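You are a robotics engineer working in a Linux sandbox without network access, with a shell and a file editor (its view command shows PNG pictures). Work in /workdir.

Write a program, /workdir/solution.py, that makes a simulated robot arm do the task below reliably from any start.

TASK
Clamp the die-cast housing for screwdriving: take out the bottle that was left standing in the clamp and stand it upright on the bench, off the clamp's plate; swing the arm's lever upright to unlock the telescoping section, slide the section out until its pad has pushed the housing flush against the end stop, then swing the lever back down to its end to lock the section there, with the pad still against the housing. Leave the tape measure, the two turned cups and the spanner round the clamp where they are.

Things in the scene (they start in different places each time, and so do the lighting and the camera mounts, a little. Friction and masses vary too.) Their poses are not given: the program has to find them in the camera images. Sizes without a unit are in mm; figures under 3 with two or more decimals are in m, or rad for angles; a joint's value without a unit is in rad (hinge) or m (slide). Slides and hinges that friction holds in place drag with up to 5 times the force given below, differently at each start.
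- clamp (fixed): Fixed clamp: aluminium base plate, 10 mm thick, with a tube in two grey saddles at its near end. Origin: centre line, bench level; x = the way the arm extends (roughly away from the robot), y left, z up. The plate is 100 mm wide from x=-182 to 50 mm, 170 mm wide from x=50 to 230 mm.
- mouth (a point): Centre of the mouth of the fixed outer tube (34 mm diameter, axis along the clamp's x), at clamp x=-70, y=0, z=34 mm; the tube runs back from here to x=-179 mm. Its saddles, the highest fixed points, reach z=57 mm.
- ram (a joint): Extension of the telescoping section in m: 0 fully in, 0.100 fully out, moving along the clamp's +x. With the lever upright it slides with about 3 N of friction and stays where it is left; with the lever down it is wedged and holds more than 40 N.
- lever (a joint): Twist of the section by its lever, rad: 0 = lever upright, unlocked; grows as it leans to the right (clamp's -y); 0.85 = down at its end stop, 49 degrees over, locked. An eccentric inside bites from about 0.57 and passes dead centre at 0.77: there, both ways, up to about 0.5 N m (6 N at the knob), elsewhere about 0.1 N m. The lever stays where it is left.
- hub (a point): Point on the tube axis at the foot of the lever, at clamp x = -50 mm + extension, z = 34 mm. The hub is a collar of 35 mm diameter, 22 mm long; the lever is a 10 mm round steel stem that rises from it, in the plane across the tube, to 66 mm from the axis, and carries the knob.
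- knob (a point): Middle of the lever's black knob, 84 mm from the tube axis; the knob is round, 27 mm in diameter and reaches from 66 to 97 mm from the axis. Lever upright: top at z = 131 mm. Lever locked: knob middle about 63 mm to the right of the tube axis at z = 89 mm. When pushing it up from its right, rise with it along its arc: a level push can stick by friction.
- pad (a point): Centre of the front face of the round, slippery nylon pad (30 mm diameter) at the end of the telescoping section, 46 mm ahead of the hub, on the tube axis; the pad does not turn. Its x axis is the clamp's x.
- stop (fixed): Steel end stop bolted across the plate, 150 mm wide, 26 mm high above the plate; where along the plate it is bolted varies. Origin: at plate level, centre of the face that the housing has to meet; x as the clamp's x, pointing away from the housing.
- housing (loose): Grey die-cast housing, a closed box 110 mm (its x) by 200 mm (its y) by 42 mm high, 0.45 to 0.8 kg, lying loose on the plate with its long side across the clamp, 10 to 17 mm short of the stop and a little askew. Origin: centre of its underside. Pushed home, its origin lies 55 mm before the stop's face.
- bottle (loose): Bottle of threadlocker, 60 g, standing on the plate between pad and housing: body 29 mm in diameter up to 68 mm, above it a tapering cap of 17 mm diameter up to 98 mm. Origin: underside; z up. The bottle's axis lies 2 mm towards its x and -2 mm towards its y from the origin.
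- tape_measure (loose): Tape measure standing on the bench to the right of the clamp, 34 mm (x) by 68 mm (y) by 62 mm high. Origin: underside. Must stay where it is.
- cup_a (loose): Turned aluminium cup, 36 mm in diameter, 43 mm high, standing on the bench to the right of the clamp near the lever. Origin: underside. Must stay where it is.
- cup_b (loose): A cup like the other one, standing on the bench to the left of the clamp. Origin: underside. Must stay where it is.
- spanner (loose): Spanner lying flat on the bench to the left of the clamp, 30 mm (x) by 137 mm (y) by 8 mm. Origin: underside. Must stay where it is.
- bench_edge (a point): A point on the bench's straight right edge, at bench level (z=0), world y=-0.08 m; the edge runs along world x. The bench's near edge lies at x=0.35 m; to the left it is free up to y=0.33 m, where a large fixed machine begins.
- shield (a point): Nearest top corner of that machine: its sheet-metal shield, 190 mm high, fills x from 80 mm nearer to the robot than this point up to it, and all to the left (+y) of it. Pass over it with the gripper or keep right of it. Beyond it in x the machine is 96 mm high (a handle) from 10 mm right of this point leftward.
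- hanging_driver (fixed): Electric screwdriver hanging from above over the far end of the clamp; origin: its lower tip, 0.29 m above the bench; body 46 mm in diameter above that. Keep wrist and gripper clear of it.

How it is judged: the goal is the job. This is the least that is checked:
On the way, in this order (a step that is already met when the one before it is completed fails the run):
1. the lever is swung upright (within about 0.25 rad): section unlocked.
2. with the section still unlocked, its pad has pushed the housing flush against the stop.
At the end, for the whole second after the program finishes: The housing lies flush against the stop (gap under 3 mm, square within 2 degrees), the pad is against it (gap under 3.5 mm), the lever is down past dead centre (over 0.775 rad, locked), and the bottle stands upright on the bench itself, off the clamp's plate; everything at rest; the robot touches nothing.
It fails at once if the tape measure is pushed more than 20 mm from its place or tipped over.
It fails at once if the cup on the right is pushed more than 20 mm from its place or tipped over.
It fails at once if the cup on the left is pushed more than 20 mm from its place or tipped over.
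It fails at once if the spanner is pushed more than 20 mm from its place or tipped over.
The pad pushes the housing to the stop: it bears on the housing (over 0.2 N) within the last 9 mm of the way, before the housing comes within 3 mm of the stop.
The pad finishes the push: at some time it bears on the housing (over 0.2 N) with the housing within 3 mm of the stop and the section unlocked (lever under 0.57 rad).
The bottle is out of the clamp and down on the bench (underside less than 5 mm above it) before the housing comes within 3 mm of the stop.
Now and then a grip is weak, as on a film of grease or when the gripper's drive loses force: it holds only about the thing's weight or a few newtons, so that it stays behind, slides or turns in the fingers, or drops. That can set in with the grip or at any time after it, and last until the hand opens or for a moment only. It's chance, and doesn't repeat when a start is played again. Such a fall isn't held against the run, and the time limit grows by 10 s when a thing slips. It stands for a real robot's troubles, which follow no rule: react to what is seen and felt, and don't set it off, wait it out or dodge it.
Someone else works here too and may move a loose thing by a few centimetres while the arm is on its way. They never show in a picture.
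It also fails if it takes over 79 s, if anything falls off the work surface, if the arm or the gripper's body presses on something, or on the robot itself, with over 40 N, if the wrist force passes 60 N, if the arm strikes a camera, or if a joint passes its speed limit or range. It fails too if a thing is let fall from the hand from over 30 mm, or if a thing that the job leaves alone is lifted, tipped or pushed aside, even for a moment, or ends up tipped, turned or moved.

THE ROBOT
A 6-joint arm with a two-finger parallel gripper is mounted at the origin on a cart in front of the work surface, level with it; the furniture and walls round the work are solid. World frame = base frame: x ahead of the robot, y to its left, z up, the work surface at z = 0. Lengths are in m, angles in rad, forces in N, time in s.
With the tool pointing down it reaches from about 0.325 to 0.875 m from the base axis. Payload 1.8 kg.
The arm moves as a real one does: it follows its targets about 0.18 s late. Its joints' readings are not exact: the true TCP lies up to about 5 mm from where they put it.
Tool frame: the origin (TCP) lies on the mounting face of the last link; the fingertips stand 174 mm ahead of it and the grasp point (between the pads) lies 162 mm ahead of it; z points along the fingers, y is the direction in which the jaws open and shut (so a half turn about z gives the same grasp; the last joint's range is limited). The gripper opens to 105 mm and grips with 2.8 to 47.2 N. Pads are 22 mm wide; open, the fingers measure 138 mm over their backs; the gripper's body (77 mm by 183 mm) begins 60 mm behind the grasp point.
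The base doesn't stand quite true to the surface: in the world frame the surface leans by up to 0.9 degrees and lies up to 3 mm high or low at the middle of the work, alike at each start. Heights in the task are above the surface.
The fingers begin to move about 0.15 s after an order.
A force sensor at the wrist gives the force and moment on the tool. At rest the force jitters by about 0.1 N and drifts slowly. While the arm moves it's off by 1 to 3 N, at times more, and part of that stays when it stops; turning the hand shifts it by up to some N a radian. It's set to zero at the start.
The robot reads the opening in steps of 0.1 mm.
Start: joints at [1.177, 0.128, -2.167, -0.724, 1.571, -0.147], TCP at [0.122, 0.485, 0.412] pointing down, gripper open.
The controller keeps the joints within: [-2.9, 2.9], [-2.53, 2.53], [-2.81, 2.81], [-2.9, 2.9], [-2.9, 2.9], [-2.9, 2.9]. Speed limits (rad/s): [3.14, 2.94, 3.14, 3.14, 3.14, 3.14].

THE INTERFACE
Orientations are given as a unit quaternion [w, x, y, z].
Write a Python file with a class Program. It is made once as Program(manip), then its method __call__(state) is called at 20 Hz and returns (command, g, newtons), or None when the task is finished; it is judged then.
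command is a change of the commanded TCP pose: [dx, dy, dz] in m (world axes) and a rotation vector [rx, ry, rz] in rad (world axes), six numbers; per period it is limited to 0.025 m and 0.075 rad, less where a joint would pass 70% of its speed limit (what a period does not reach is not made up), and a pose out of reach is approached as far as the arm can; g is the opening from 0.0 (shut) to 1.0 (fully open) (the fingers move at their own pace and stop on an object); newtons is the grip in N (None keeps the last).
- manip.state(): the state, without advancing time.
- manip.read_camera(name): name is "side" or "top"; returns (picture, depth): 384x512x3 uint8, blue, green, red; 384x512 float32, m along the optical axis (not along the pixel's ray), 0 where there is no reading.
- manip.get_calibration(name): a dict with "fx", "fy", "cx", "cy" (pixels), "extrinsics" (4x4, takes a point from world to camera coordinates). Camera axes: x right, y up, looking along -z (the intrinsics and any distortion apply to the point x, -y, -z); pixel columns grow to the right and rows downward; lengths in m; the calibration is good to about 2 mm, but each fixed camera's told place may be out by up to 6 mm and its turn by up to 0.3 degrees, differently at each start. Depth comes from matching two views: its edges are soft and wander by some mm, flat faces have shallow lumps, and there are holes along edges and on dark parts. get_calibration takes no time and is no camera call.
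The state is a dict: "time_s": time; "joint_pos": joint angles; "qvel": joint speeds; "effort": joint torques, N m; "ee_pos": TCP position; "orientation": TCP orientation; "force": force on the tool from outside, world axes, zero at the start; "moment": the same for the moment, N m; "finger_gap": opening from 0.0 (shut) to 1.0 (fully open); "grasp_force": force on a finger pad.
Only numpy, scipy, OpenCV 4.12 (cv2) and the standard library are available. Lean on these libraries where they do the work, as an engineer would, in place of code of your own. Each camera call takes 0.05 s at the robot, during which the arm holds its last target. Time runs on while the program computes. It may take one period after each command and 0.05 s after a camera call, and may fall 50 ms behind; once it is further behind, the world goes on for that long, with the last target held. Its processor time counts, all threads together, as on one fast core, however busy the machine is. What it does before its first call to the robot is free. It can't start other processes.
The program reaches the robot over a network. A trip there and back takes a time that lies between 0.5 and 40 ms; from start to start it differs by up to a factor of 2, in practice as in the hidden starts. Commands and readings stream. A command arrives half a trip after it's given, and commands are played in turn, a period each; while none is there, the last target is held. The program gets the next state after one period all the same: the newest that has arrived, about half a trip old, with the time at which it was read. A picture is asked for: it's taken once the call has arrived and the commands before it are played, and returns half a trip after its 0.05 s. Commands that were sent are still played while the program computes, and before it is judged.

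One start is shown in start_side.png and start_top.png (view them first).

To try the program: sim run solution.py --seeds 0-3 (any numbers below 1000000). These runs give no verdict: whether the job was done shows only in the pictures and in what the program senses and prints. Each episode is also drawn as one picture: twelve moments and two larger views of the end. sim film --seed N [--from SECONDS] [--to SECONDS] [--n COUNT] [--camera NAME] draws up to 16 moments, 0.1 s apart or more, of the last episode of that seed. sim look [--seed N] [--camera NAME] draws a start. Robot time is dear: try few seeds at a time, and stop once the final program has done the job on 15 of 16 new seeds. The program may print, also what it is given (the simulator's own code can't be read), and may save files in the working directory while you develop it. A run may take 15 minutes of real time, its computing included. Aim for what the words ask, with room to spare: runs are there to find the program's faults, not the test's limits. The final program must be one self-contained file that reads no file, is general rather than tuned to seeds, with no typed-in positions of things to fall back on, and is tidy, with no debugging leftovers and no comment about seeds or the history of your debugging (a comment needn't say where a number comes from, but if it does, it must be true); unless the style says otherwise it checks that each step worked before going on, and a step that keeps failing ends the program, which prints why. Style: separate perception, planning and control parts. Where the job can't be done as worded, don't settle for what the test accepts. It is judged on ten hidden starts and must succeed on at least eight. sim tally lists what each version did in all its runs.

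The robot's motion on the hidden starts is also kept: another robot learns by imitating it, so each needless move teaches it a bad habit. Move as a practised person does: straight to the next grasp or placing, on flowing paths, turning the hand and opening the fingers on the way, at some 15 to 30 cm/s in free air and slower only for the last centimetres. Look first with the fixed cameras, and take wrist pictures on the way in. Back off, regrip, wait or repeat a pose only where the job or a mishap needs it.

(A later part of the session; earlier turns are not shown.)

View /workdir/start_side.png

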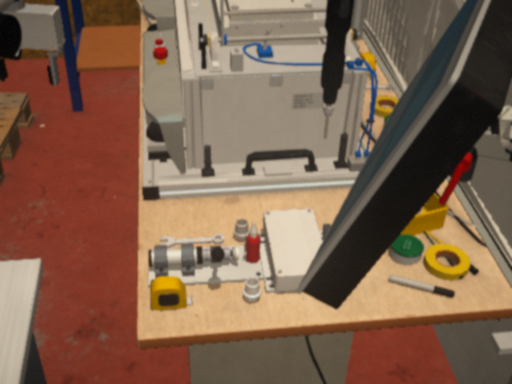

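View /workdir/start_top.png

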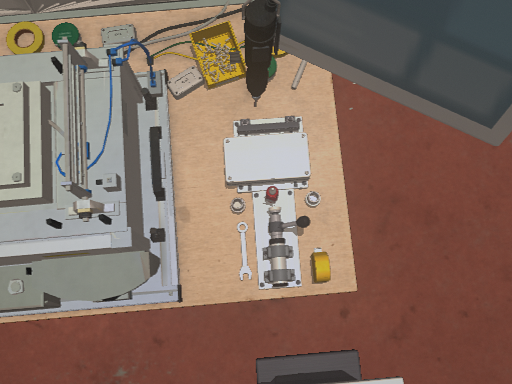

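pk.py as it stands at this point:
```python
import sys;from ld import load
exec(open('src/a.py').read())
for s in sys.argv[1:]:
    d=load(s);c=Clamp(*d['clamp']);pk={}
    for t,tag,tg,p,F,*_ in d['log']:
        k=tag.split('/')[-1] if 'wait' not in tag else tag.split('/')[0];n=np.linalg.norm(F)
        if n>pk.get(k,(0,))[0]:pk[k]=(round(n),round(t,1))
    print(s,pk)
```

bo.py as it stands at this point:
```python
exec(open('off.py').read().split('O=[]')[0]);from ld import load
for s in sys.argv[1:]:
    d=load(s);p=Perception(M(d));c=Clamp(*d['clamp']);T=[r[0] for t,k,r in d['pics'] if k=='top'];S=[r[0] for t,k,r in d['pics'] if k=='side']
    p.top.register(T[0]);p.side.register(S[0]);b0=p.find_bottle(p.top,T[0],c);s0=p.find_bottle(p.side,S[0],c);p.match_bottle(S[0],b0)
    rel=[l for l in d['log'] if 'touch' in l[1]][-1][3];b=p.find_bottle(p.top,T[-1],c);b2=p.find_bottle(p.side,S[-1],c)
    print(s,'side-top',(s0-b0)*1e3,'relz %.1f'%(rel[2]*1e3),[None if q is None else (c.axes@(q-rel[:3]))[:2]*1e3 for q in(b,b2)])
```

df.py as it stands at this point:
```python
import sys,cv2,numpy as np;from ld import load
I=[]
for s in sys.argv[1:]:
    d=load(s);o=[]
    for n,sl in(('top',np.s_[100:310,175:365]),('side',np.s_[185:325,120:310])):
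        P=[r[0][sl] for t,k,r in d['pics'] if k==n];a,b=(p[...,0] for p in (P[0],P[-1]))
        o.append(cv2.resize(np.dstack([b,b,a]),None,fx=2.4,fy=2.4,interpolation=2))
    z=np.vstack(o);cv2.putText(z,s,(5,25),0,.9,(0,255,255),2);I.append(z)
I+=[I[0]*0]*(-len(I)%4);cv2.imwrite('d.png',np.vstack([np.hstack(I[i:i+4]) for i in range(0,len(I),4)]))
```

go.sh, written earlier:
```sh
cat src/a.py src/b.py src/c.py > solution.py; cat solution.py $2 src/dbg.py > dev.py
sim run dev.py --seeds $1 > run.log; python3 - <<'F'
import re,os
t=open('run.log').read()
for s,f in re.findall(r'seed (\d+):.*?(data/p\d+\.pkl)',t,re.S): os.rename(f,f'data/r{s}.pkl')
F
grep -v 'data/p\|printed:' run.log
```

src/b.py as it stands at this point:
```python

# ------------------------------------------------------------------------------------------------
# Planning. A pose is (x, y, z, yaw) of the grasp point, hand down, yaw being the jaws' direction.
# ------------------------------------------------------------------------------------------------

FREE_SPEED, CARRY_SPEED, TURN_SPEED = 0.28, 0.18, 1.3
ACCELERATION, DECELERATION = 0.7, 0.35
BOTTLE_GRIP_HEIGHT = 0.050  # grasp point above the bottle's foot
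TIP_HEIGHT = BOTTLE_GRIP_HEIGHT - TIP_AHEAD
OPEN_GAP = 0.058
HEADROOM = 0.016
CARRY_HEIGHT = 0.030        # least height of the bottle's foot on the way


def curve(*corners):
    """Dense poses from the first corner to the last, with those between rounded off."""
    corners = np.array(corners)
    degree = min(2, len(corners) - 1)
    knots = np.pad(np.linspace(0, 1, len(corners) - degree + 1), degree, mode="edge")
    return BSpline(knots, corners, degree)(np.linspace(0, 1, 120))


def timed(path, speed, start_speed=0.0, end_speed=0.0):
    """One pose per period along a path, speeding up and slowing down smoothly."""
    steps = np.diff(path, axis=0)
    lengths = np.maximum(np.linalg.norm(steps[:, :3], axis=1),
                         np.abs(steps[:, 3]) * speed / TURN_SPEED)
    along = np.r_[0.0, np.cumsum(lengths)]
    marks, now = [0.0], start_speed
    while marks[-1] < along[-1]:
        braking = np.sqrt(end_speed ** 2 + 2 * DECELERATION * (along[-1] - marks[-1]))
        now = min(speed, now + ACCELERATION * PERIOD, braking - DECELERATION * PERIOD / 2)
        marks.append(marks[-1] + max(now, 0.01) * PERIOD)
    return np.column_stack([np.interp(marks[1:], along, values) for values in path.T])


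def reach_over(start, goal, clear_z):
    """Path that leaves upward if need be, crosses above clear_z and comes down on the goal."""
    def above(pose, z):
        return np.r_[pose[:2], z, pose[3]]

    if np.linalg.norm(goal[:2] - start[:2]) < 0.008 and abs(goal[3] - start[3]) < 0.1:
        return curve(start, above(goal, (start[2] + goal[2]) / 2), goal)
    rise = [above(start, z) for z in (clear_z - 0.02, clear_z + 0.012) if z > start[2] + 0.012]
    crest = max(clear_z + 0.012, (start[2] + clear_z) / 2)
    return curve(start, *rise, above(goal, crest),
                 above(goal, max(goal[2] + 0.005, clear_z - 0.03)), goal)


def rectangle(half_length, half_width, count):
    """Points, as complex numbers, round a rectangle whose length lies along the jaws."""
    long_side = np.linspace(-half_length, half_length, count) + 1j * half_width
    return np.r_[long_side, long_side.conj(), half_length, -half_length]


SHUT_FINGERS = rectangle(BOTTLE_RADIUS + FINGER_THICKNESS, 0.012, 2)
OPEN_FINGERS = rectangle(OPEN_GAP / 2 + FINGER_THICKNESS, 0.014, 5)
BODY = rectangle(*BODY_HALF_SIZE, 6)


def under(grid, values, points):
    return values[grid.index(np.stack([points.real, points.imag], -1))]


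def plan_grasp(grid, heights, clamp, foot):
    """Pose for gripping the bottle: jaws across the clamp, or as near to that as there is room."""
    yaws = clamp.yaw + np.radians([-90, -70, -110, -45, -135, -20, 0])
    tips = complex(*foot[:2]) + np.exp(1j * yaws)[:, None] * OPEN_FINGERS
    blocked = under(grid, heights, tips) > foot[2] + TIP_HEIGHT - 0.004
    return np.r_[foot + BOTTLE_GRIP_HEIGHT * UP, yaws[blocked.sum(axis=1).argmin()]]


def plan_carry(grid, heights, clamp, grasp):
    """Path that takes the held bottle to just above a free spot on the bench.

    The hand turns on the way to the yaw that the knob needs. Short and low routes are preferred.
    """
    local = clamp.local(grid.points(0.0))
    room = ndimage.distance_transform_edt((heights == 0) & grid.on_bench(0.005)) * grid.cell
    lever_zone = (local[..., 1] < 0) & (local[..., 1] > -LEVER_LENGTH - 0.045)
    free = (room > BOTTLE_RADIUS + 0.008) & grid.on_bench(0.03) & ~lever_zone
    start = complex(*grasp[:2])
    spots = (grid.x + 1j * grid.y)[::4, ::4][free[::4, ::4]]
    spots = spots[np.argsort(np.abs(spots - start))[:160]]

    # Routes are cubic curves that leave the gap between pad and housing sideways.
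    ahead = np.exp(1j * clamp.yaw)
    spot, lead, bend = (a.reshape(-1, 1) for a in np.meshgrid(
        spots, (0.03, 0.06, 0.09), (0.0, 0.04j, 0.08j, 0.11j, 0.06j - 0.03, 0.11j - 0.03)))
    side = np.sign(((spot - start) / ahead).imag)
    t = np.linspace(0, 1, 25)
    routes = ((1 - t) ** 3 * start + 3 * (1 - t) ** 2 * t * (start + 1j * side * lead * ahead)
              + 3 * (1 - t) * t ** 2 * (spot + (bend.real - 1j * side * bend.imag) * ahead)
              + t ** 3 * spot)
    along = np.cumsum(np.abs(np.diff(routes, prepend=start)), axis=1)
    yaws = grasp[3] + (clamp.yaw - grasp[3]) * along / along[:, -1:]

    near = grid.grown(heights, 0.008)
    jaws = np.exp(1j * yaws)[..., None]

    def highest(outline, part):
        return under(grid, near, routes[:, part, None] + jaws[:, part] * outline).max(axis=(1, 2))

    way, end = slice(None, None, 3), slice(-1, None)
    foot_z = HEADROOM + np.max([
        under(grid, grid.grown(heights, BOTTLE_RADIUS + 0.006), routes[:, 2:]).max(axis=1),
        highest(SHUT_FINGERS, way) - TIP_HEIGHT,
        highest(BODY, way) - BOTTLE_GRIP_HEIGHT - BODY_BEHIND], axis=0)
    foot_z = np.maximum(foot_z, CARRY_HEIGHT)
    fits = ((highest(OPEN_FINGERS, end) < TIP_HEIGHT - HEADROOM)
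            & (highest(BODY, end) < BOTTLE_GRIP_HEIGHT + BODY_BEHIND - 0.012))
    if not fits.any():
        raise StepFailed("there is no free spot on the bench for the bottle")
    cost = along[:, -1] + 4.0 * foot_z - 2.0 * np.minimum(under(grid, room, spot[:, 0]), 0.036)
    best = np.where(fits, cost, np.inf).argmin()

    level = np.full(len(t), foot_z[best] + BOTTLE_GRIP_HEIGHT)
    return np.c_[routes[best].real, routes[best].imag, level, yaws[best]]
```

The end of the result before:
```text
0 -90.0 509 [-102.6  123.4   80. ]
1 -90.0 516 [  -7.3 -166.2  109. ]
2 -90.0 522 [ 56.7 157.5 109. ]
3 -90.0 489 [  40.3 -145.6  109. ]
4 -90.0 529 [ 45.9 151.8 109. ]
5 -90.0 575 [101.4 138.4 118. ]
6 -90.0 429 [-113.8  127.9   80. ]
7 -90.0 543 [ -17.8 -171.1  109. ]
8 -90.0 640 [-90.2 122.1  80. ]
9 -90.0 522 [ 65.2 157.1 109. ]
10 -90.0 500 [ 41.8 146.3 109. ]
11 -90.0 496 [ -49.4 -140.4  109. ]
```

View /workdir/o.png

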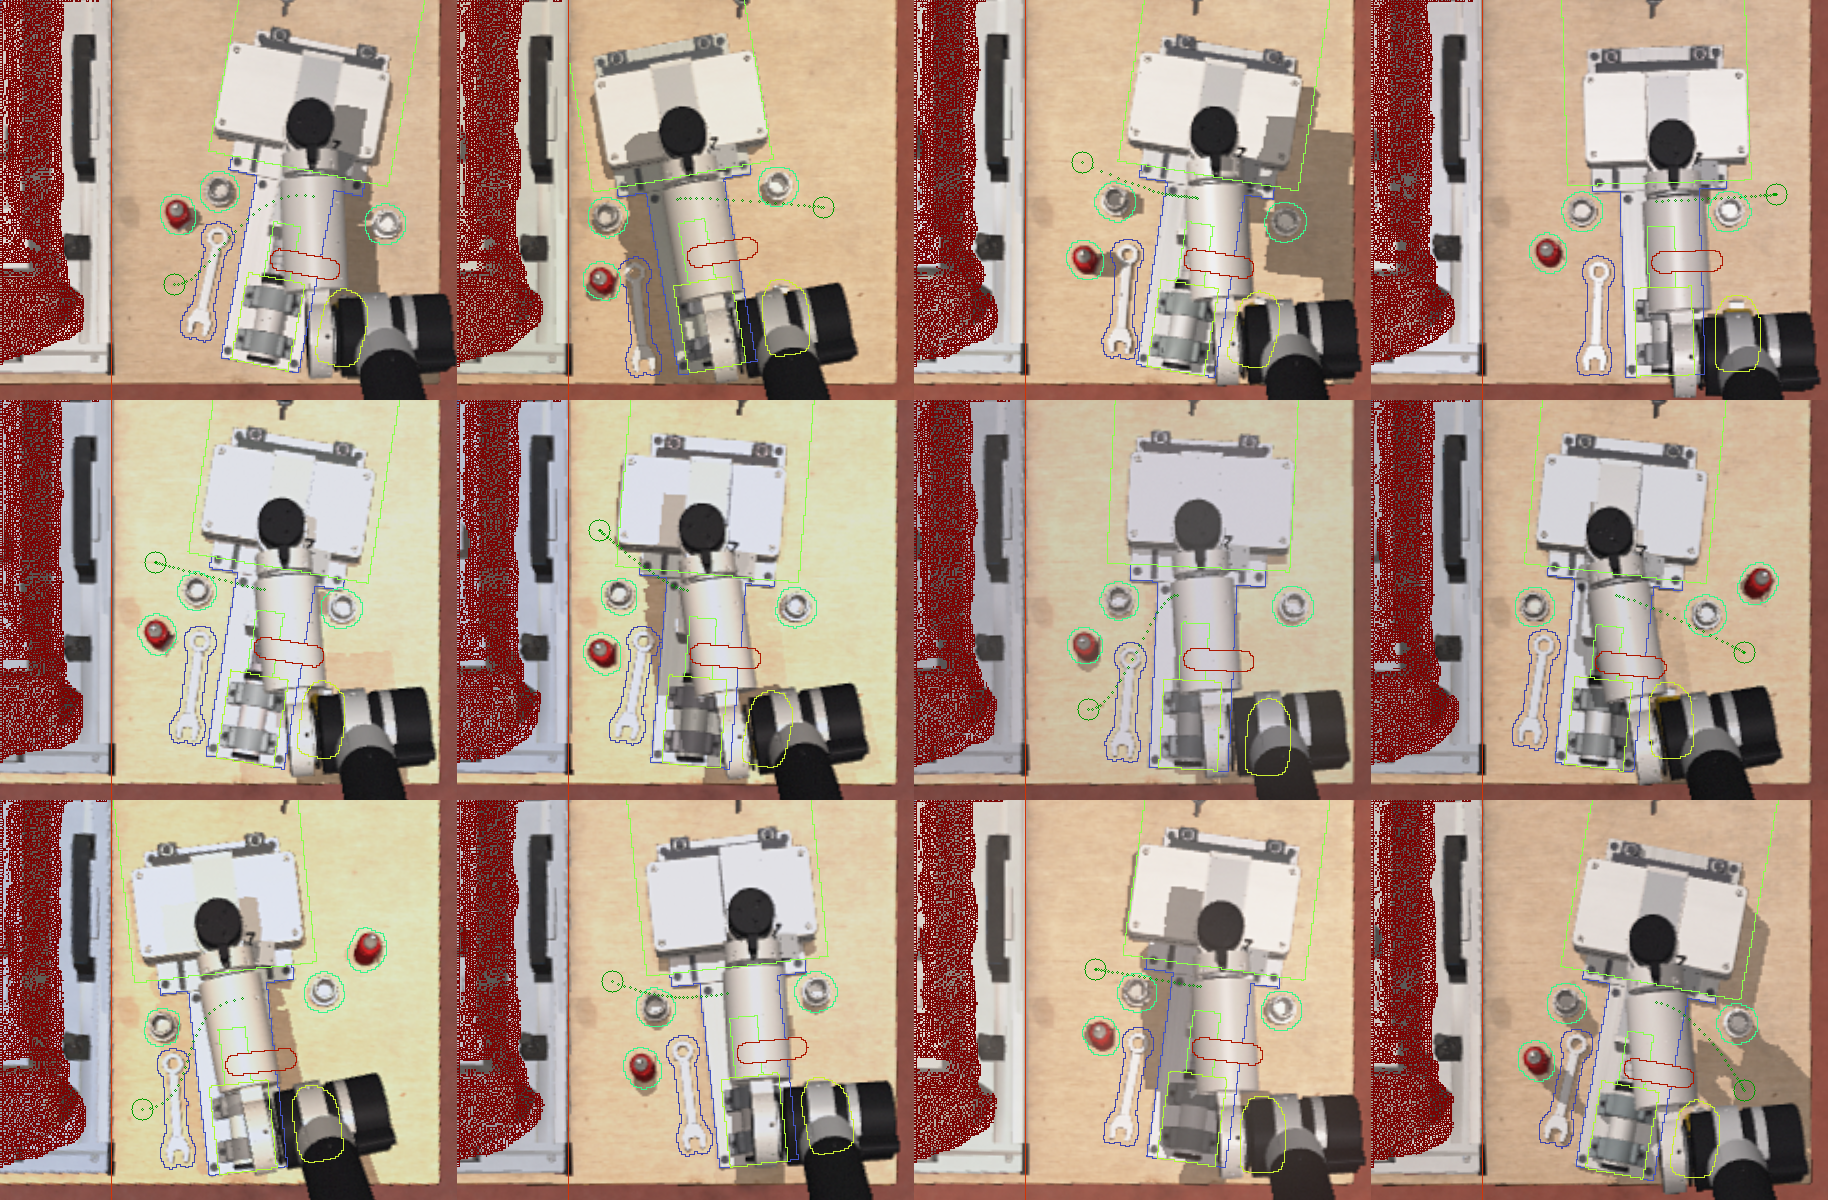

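```bash
cd /workdir; python3 - <<'E'
s=open('src/b.py').read()
s=s.replace("    free = (room > BOTTLE_RADIUS + 0.008) & grid.on_bench(0.03) & ~lever_zone","    driver_zone = local[..., 0] > 0.06\n    free = (room > BOTTLE_RADIUS + 0.008) & grid.on_bench(0.03) & ~lever_zone & ~driver_zone").replace("4.0 * foot_z","5.0 * foot_z")
open('src/b.py','w').write(s)
E
sed -i "s/^grep -v .*/grep -v 'data\/p\\\\|printed:\\\\|drawn' run.log | sed 's\/(forces smoothed.*limit)\/\/'/" go.sh
bash go.sh 12-19; python3 pk.py 12 13 14 15 16 17 18 19; python3 bo.py 12 13 14 15 16 17 18 19; python3 df.py 12 13 14 15 16 17 18 19
```

View /workdir/d.png

```text
seed 12: ran (17.16 s, 0.09 s of it while the program computed)
  peaks : {'wrist_N': 35.13, 'joint_speed': 0.48}
    _stop 192.0 lever [-38.3 792.7] lever [-36.4 841.4] e_sag -1.9 e_sag 0.7 g_fit [-0.  -3.9] lever [ 37. 864.] g_fit [0. 0.] Done: the housing is clamped and the bottle stands on the bench.
seed 13: ran (16.92 s, 0.07 s of it while the program computed)
  peaks : {'wrist_N': 34.98, 'joint_speed': 0.35}
    _stop 189.2 lever [-39.5 798. ] lever [-37.8 852.5] e_sag -0.9 e_sag -2.0 g_fit [ 0.3 -1.3] lever [ 33.5 858. ] g_fit [0.4 3.3] Done: the housing is clamped and the bottle stands on the bench.
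seed 14: ran (18.46 s, 0.11 s of it while the program computed)
  peaks : {'wrist_N': 34.71, 'joint_speed': 0.36}
    _stop 196.0 lever [-35.2 798. ] lever [-36.5 843.6] e_sag -0.6 At 4.2 s the grip on the bottle was weak.
    e_sag -0.7 e_sag 2.6 g_fit [0.5 3.8] lever [ 39.7 840. ] g_fit [0.6 2.9] Done: the housing is clamped and the bottle stands on the bench.
seed 15: ran (17.24 s, 0.06 s of it while the program computed)
  peaks : {'wrist_N': 35.59, 'joint_speed': 0.49}
    _stop 194.6 lever [-47.8 793.2] lever [-46.3 849.6] e_sag 1.0 e_sag 0.8 g_fit [ 0.  -0.3] lever [ 40.4 859.1] g_fit [-0.  0.] Done: the housing is clamped and the bottle stands on the bench.
seed 16: ran (18.09 s, 0.17 s of it while the program computed)
  peaks : {'wrist_N': 35.66, 'joint_speed': 0.37}
    _stop 195.4 lever [-39.8 799.3] lever [-39.4 851.5] e_sag 1.4 At 4.4 s the grip on the bottle was weak.
    e_sag -0.1 e_sag -0.2 g_fit [0.  4.7] lever [ 39.4 850.5] g_fit [0.2 3.4] Done: the housing is clamped and the bottle stands on the bench.
seed 17: ran (17.33 s, 0.08 s of it while the program computed)
  peaks : {'wrist_N': 35.14, 'joint_speed': 0.35}
    _stop 190.8 lever [-41.1 781.6] lever [-40.7 820.7] e_sag -0.1 e_sag -1.6 g_fit None lever [ 35. 834.] g_fit [0.5 5.9] Done: the housing is clamped and the bottle stands on the bench.
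seed 18: ran (17.32 s, 0.14 s of it while the program computed)
  peaks : {'wrist_N': 38.86, 'joint_speed': 0.36}
    _stop 199.4 lever [-42.1 820.5] lever [-40. 846.] e_sag 0.8 e_sag -1.0 g_fit [0.6 1.1] lever [ 46.6 842. ] g_fit [ 0.8 -3.7] Done: the housing is clamped and the bottle stands on the bench.
seed 19: ran (17.11 s, 0.11 s of it while the program computed)
  peaks : {'wrist_N': 33.13, 'joint_speed': 0.5}
    _stop 191.4 lever [-46.  801.3] lever [-43.8 848. ] e_sag 0.4 e_sag 1.2 g_fit [ 0. -0.] lever [ 38.4 847.1] g_fit [0.2 8.3] Done: the housing is clamped and the bottle stands on the bench.
8 run
12 {'follow': (5, 4.2), 'settle': (2, 3.3), 'reach_bott': (2, 3.4), 'close': (11, 9.1), 'touch_down': (1, 6.4), 'release': (36, 14.8), 'unlock': (16, 9.4), 'push': (27, 12.5), 'lock': (35, 12.7), 'rise': (1, 15.3), '': (1, 15.7)}
13 {'follow': (4, 4.2), 'settle': (2, 3.3), 'reach_bott': (2, 3.4), 'close': (10, 9.2), 'lift_bottl': (3, 4.3), 'touch_down': (1, 6.5), 'release': (33, 14.6), 'unlock': (18, 10.2), 'push': (23, 12.4), 'lock': (37, 13.2), 'rise': (1, 15.1), '': (1, 15.4)}
14 {'follow': (9, 5.1), 'settle': (2, 3.3), 'reach_bott': (2, 3.5), 'close': (7, 10.8), 'release': (33, 16.1), 'touch_down': (1, 7.5), 'unlock': (13, 11.3), 'push': (24, 14.0), 'lock': (36, 14.7), 'rise': (1, 16.8), '': (1, 16.9)}
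15 {'follow': (4, 7.8), 'settle': (2, 3.3), 'reach_bott': (1, 3.3), 'close': (11, 9.2), 'touch_down': (2, 6.3), 'release': (35, 15.0), 'unlock': (15, 9.5), 'push': (29, 12.7), 'lock': (36, 12.8), 'rise': (1, 15.6), '': (0, 15.8)}
16 {'follow': (3, 4.0), 'settle': (1, 3.4), 'reach_bott': (1, 3.5), 'close': (8, 10.3), 'release': (33, 15.8), 'touch_down': (1, 7.6), 'unlock': (15, 11.4), 'push': (25, 13.6), 'lock': (37, 14.5), 'rise': (1, 16.3), '': (0, 16.6)}
17 {'follow': (5, 4.2), 'settle': (2, 3.4), 'reach_bott': (2, 3.5), 'close': (3, 9.3), 'lift_bottl': (4, 4.3), 'touch_down': (1, 6.3), 'release': (35, 14.9), 'unlock': (13, 9.8), 'push': (24, 12.6), 'lock': (37, 13.4), 'rise': (1, 15.3), '': (1, 15.8)}
18 {'follow': (5, 4.2), 'settle': (1, 8.7), 'reach_bott': (1, 3.4), 'close': (10, 9.2), 'lift_bottl': (4, 4.3), 'touch_down': (1, 6.4), 'release': (35, 14.9), 'unlock': (24, 10.2), 'push': (24, 12.7), 'lock': (41, 13.6), 'rise': (1, 15.4), '': (1, 15.8)}
19 {'follow': (4, 4.1), 'settle': (2, 3.2), 'reach_bott': (1, 3.4), 'close': (9, 9.2), 'touch_down': (2, 6.3), 'release': (34, 14.8), 'unlock': (14, 9.5), 'push': (23, 12.7), 'lock': (30, 12.8), 'rise': (1, 15.0), '': (1, 15.6)}
12 side-top [0.5 2.3 0. ] relz 53.3 [array([ 1.1, -3.4]), array([ 3.2, -3.8])]
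13 side-top [1.  1.9 0. ] relz 52.5 [array([ 3.1, -2.8]), array([ 2.8, -1.9])]
14 side-top [-0.3  0.1  0. ] relz 52.0 [array([ 2.6, -4.3]), None]
15 side-top [-3.2  1.1  0. ] relz 53.1 [array([ 4.9, -8. ]), array([ 5.2, -4.6])]
16 side-top [1.  1.5 0. ] relz 51.8 [array([ 3.2, -2.3]), array([ 2.5, -4. ])]
17 side-top [1.  1.4 0. ] relz 52.5 [array([ 4. , -2.5]), None]
18 side-top [2.1 2.  0. ] relz 52.5 [array([ 4. , -3.1]), None]
19 side-top [0.2 2.2 0. ] relz 53.1 [array([ 0.3, -4.4]), array([ 3.4, -5.3])]
```

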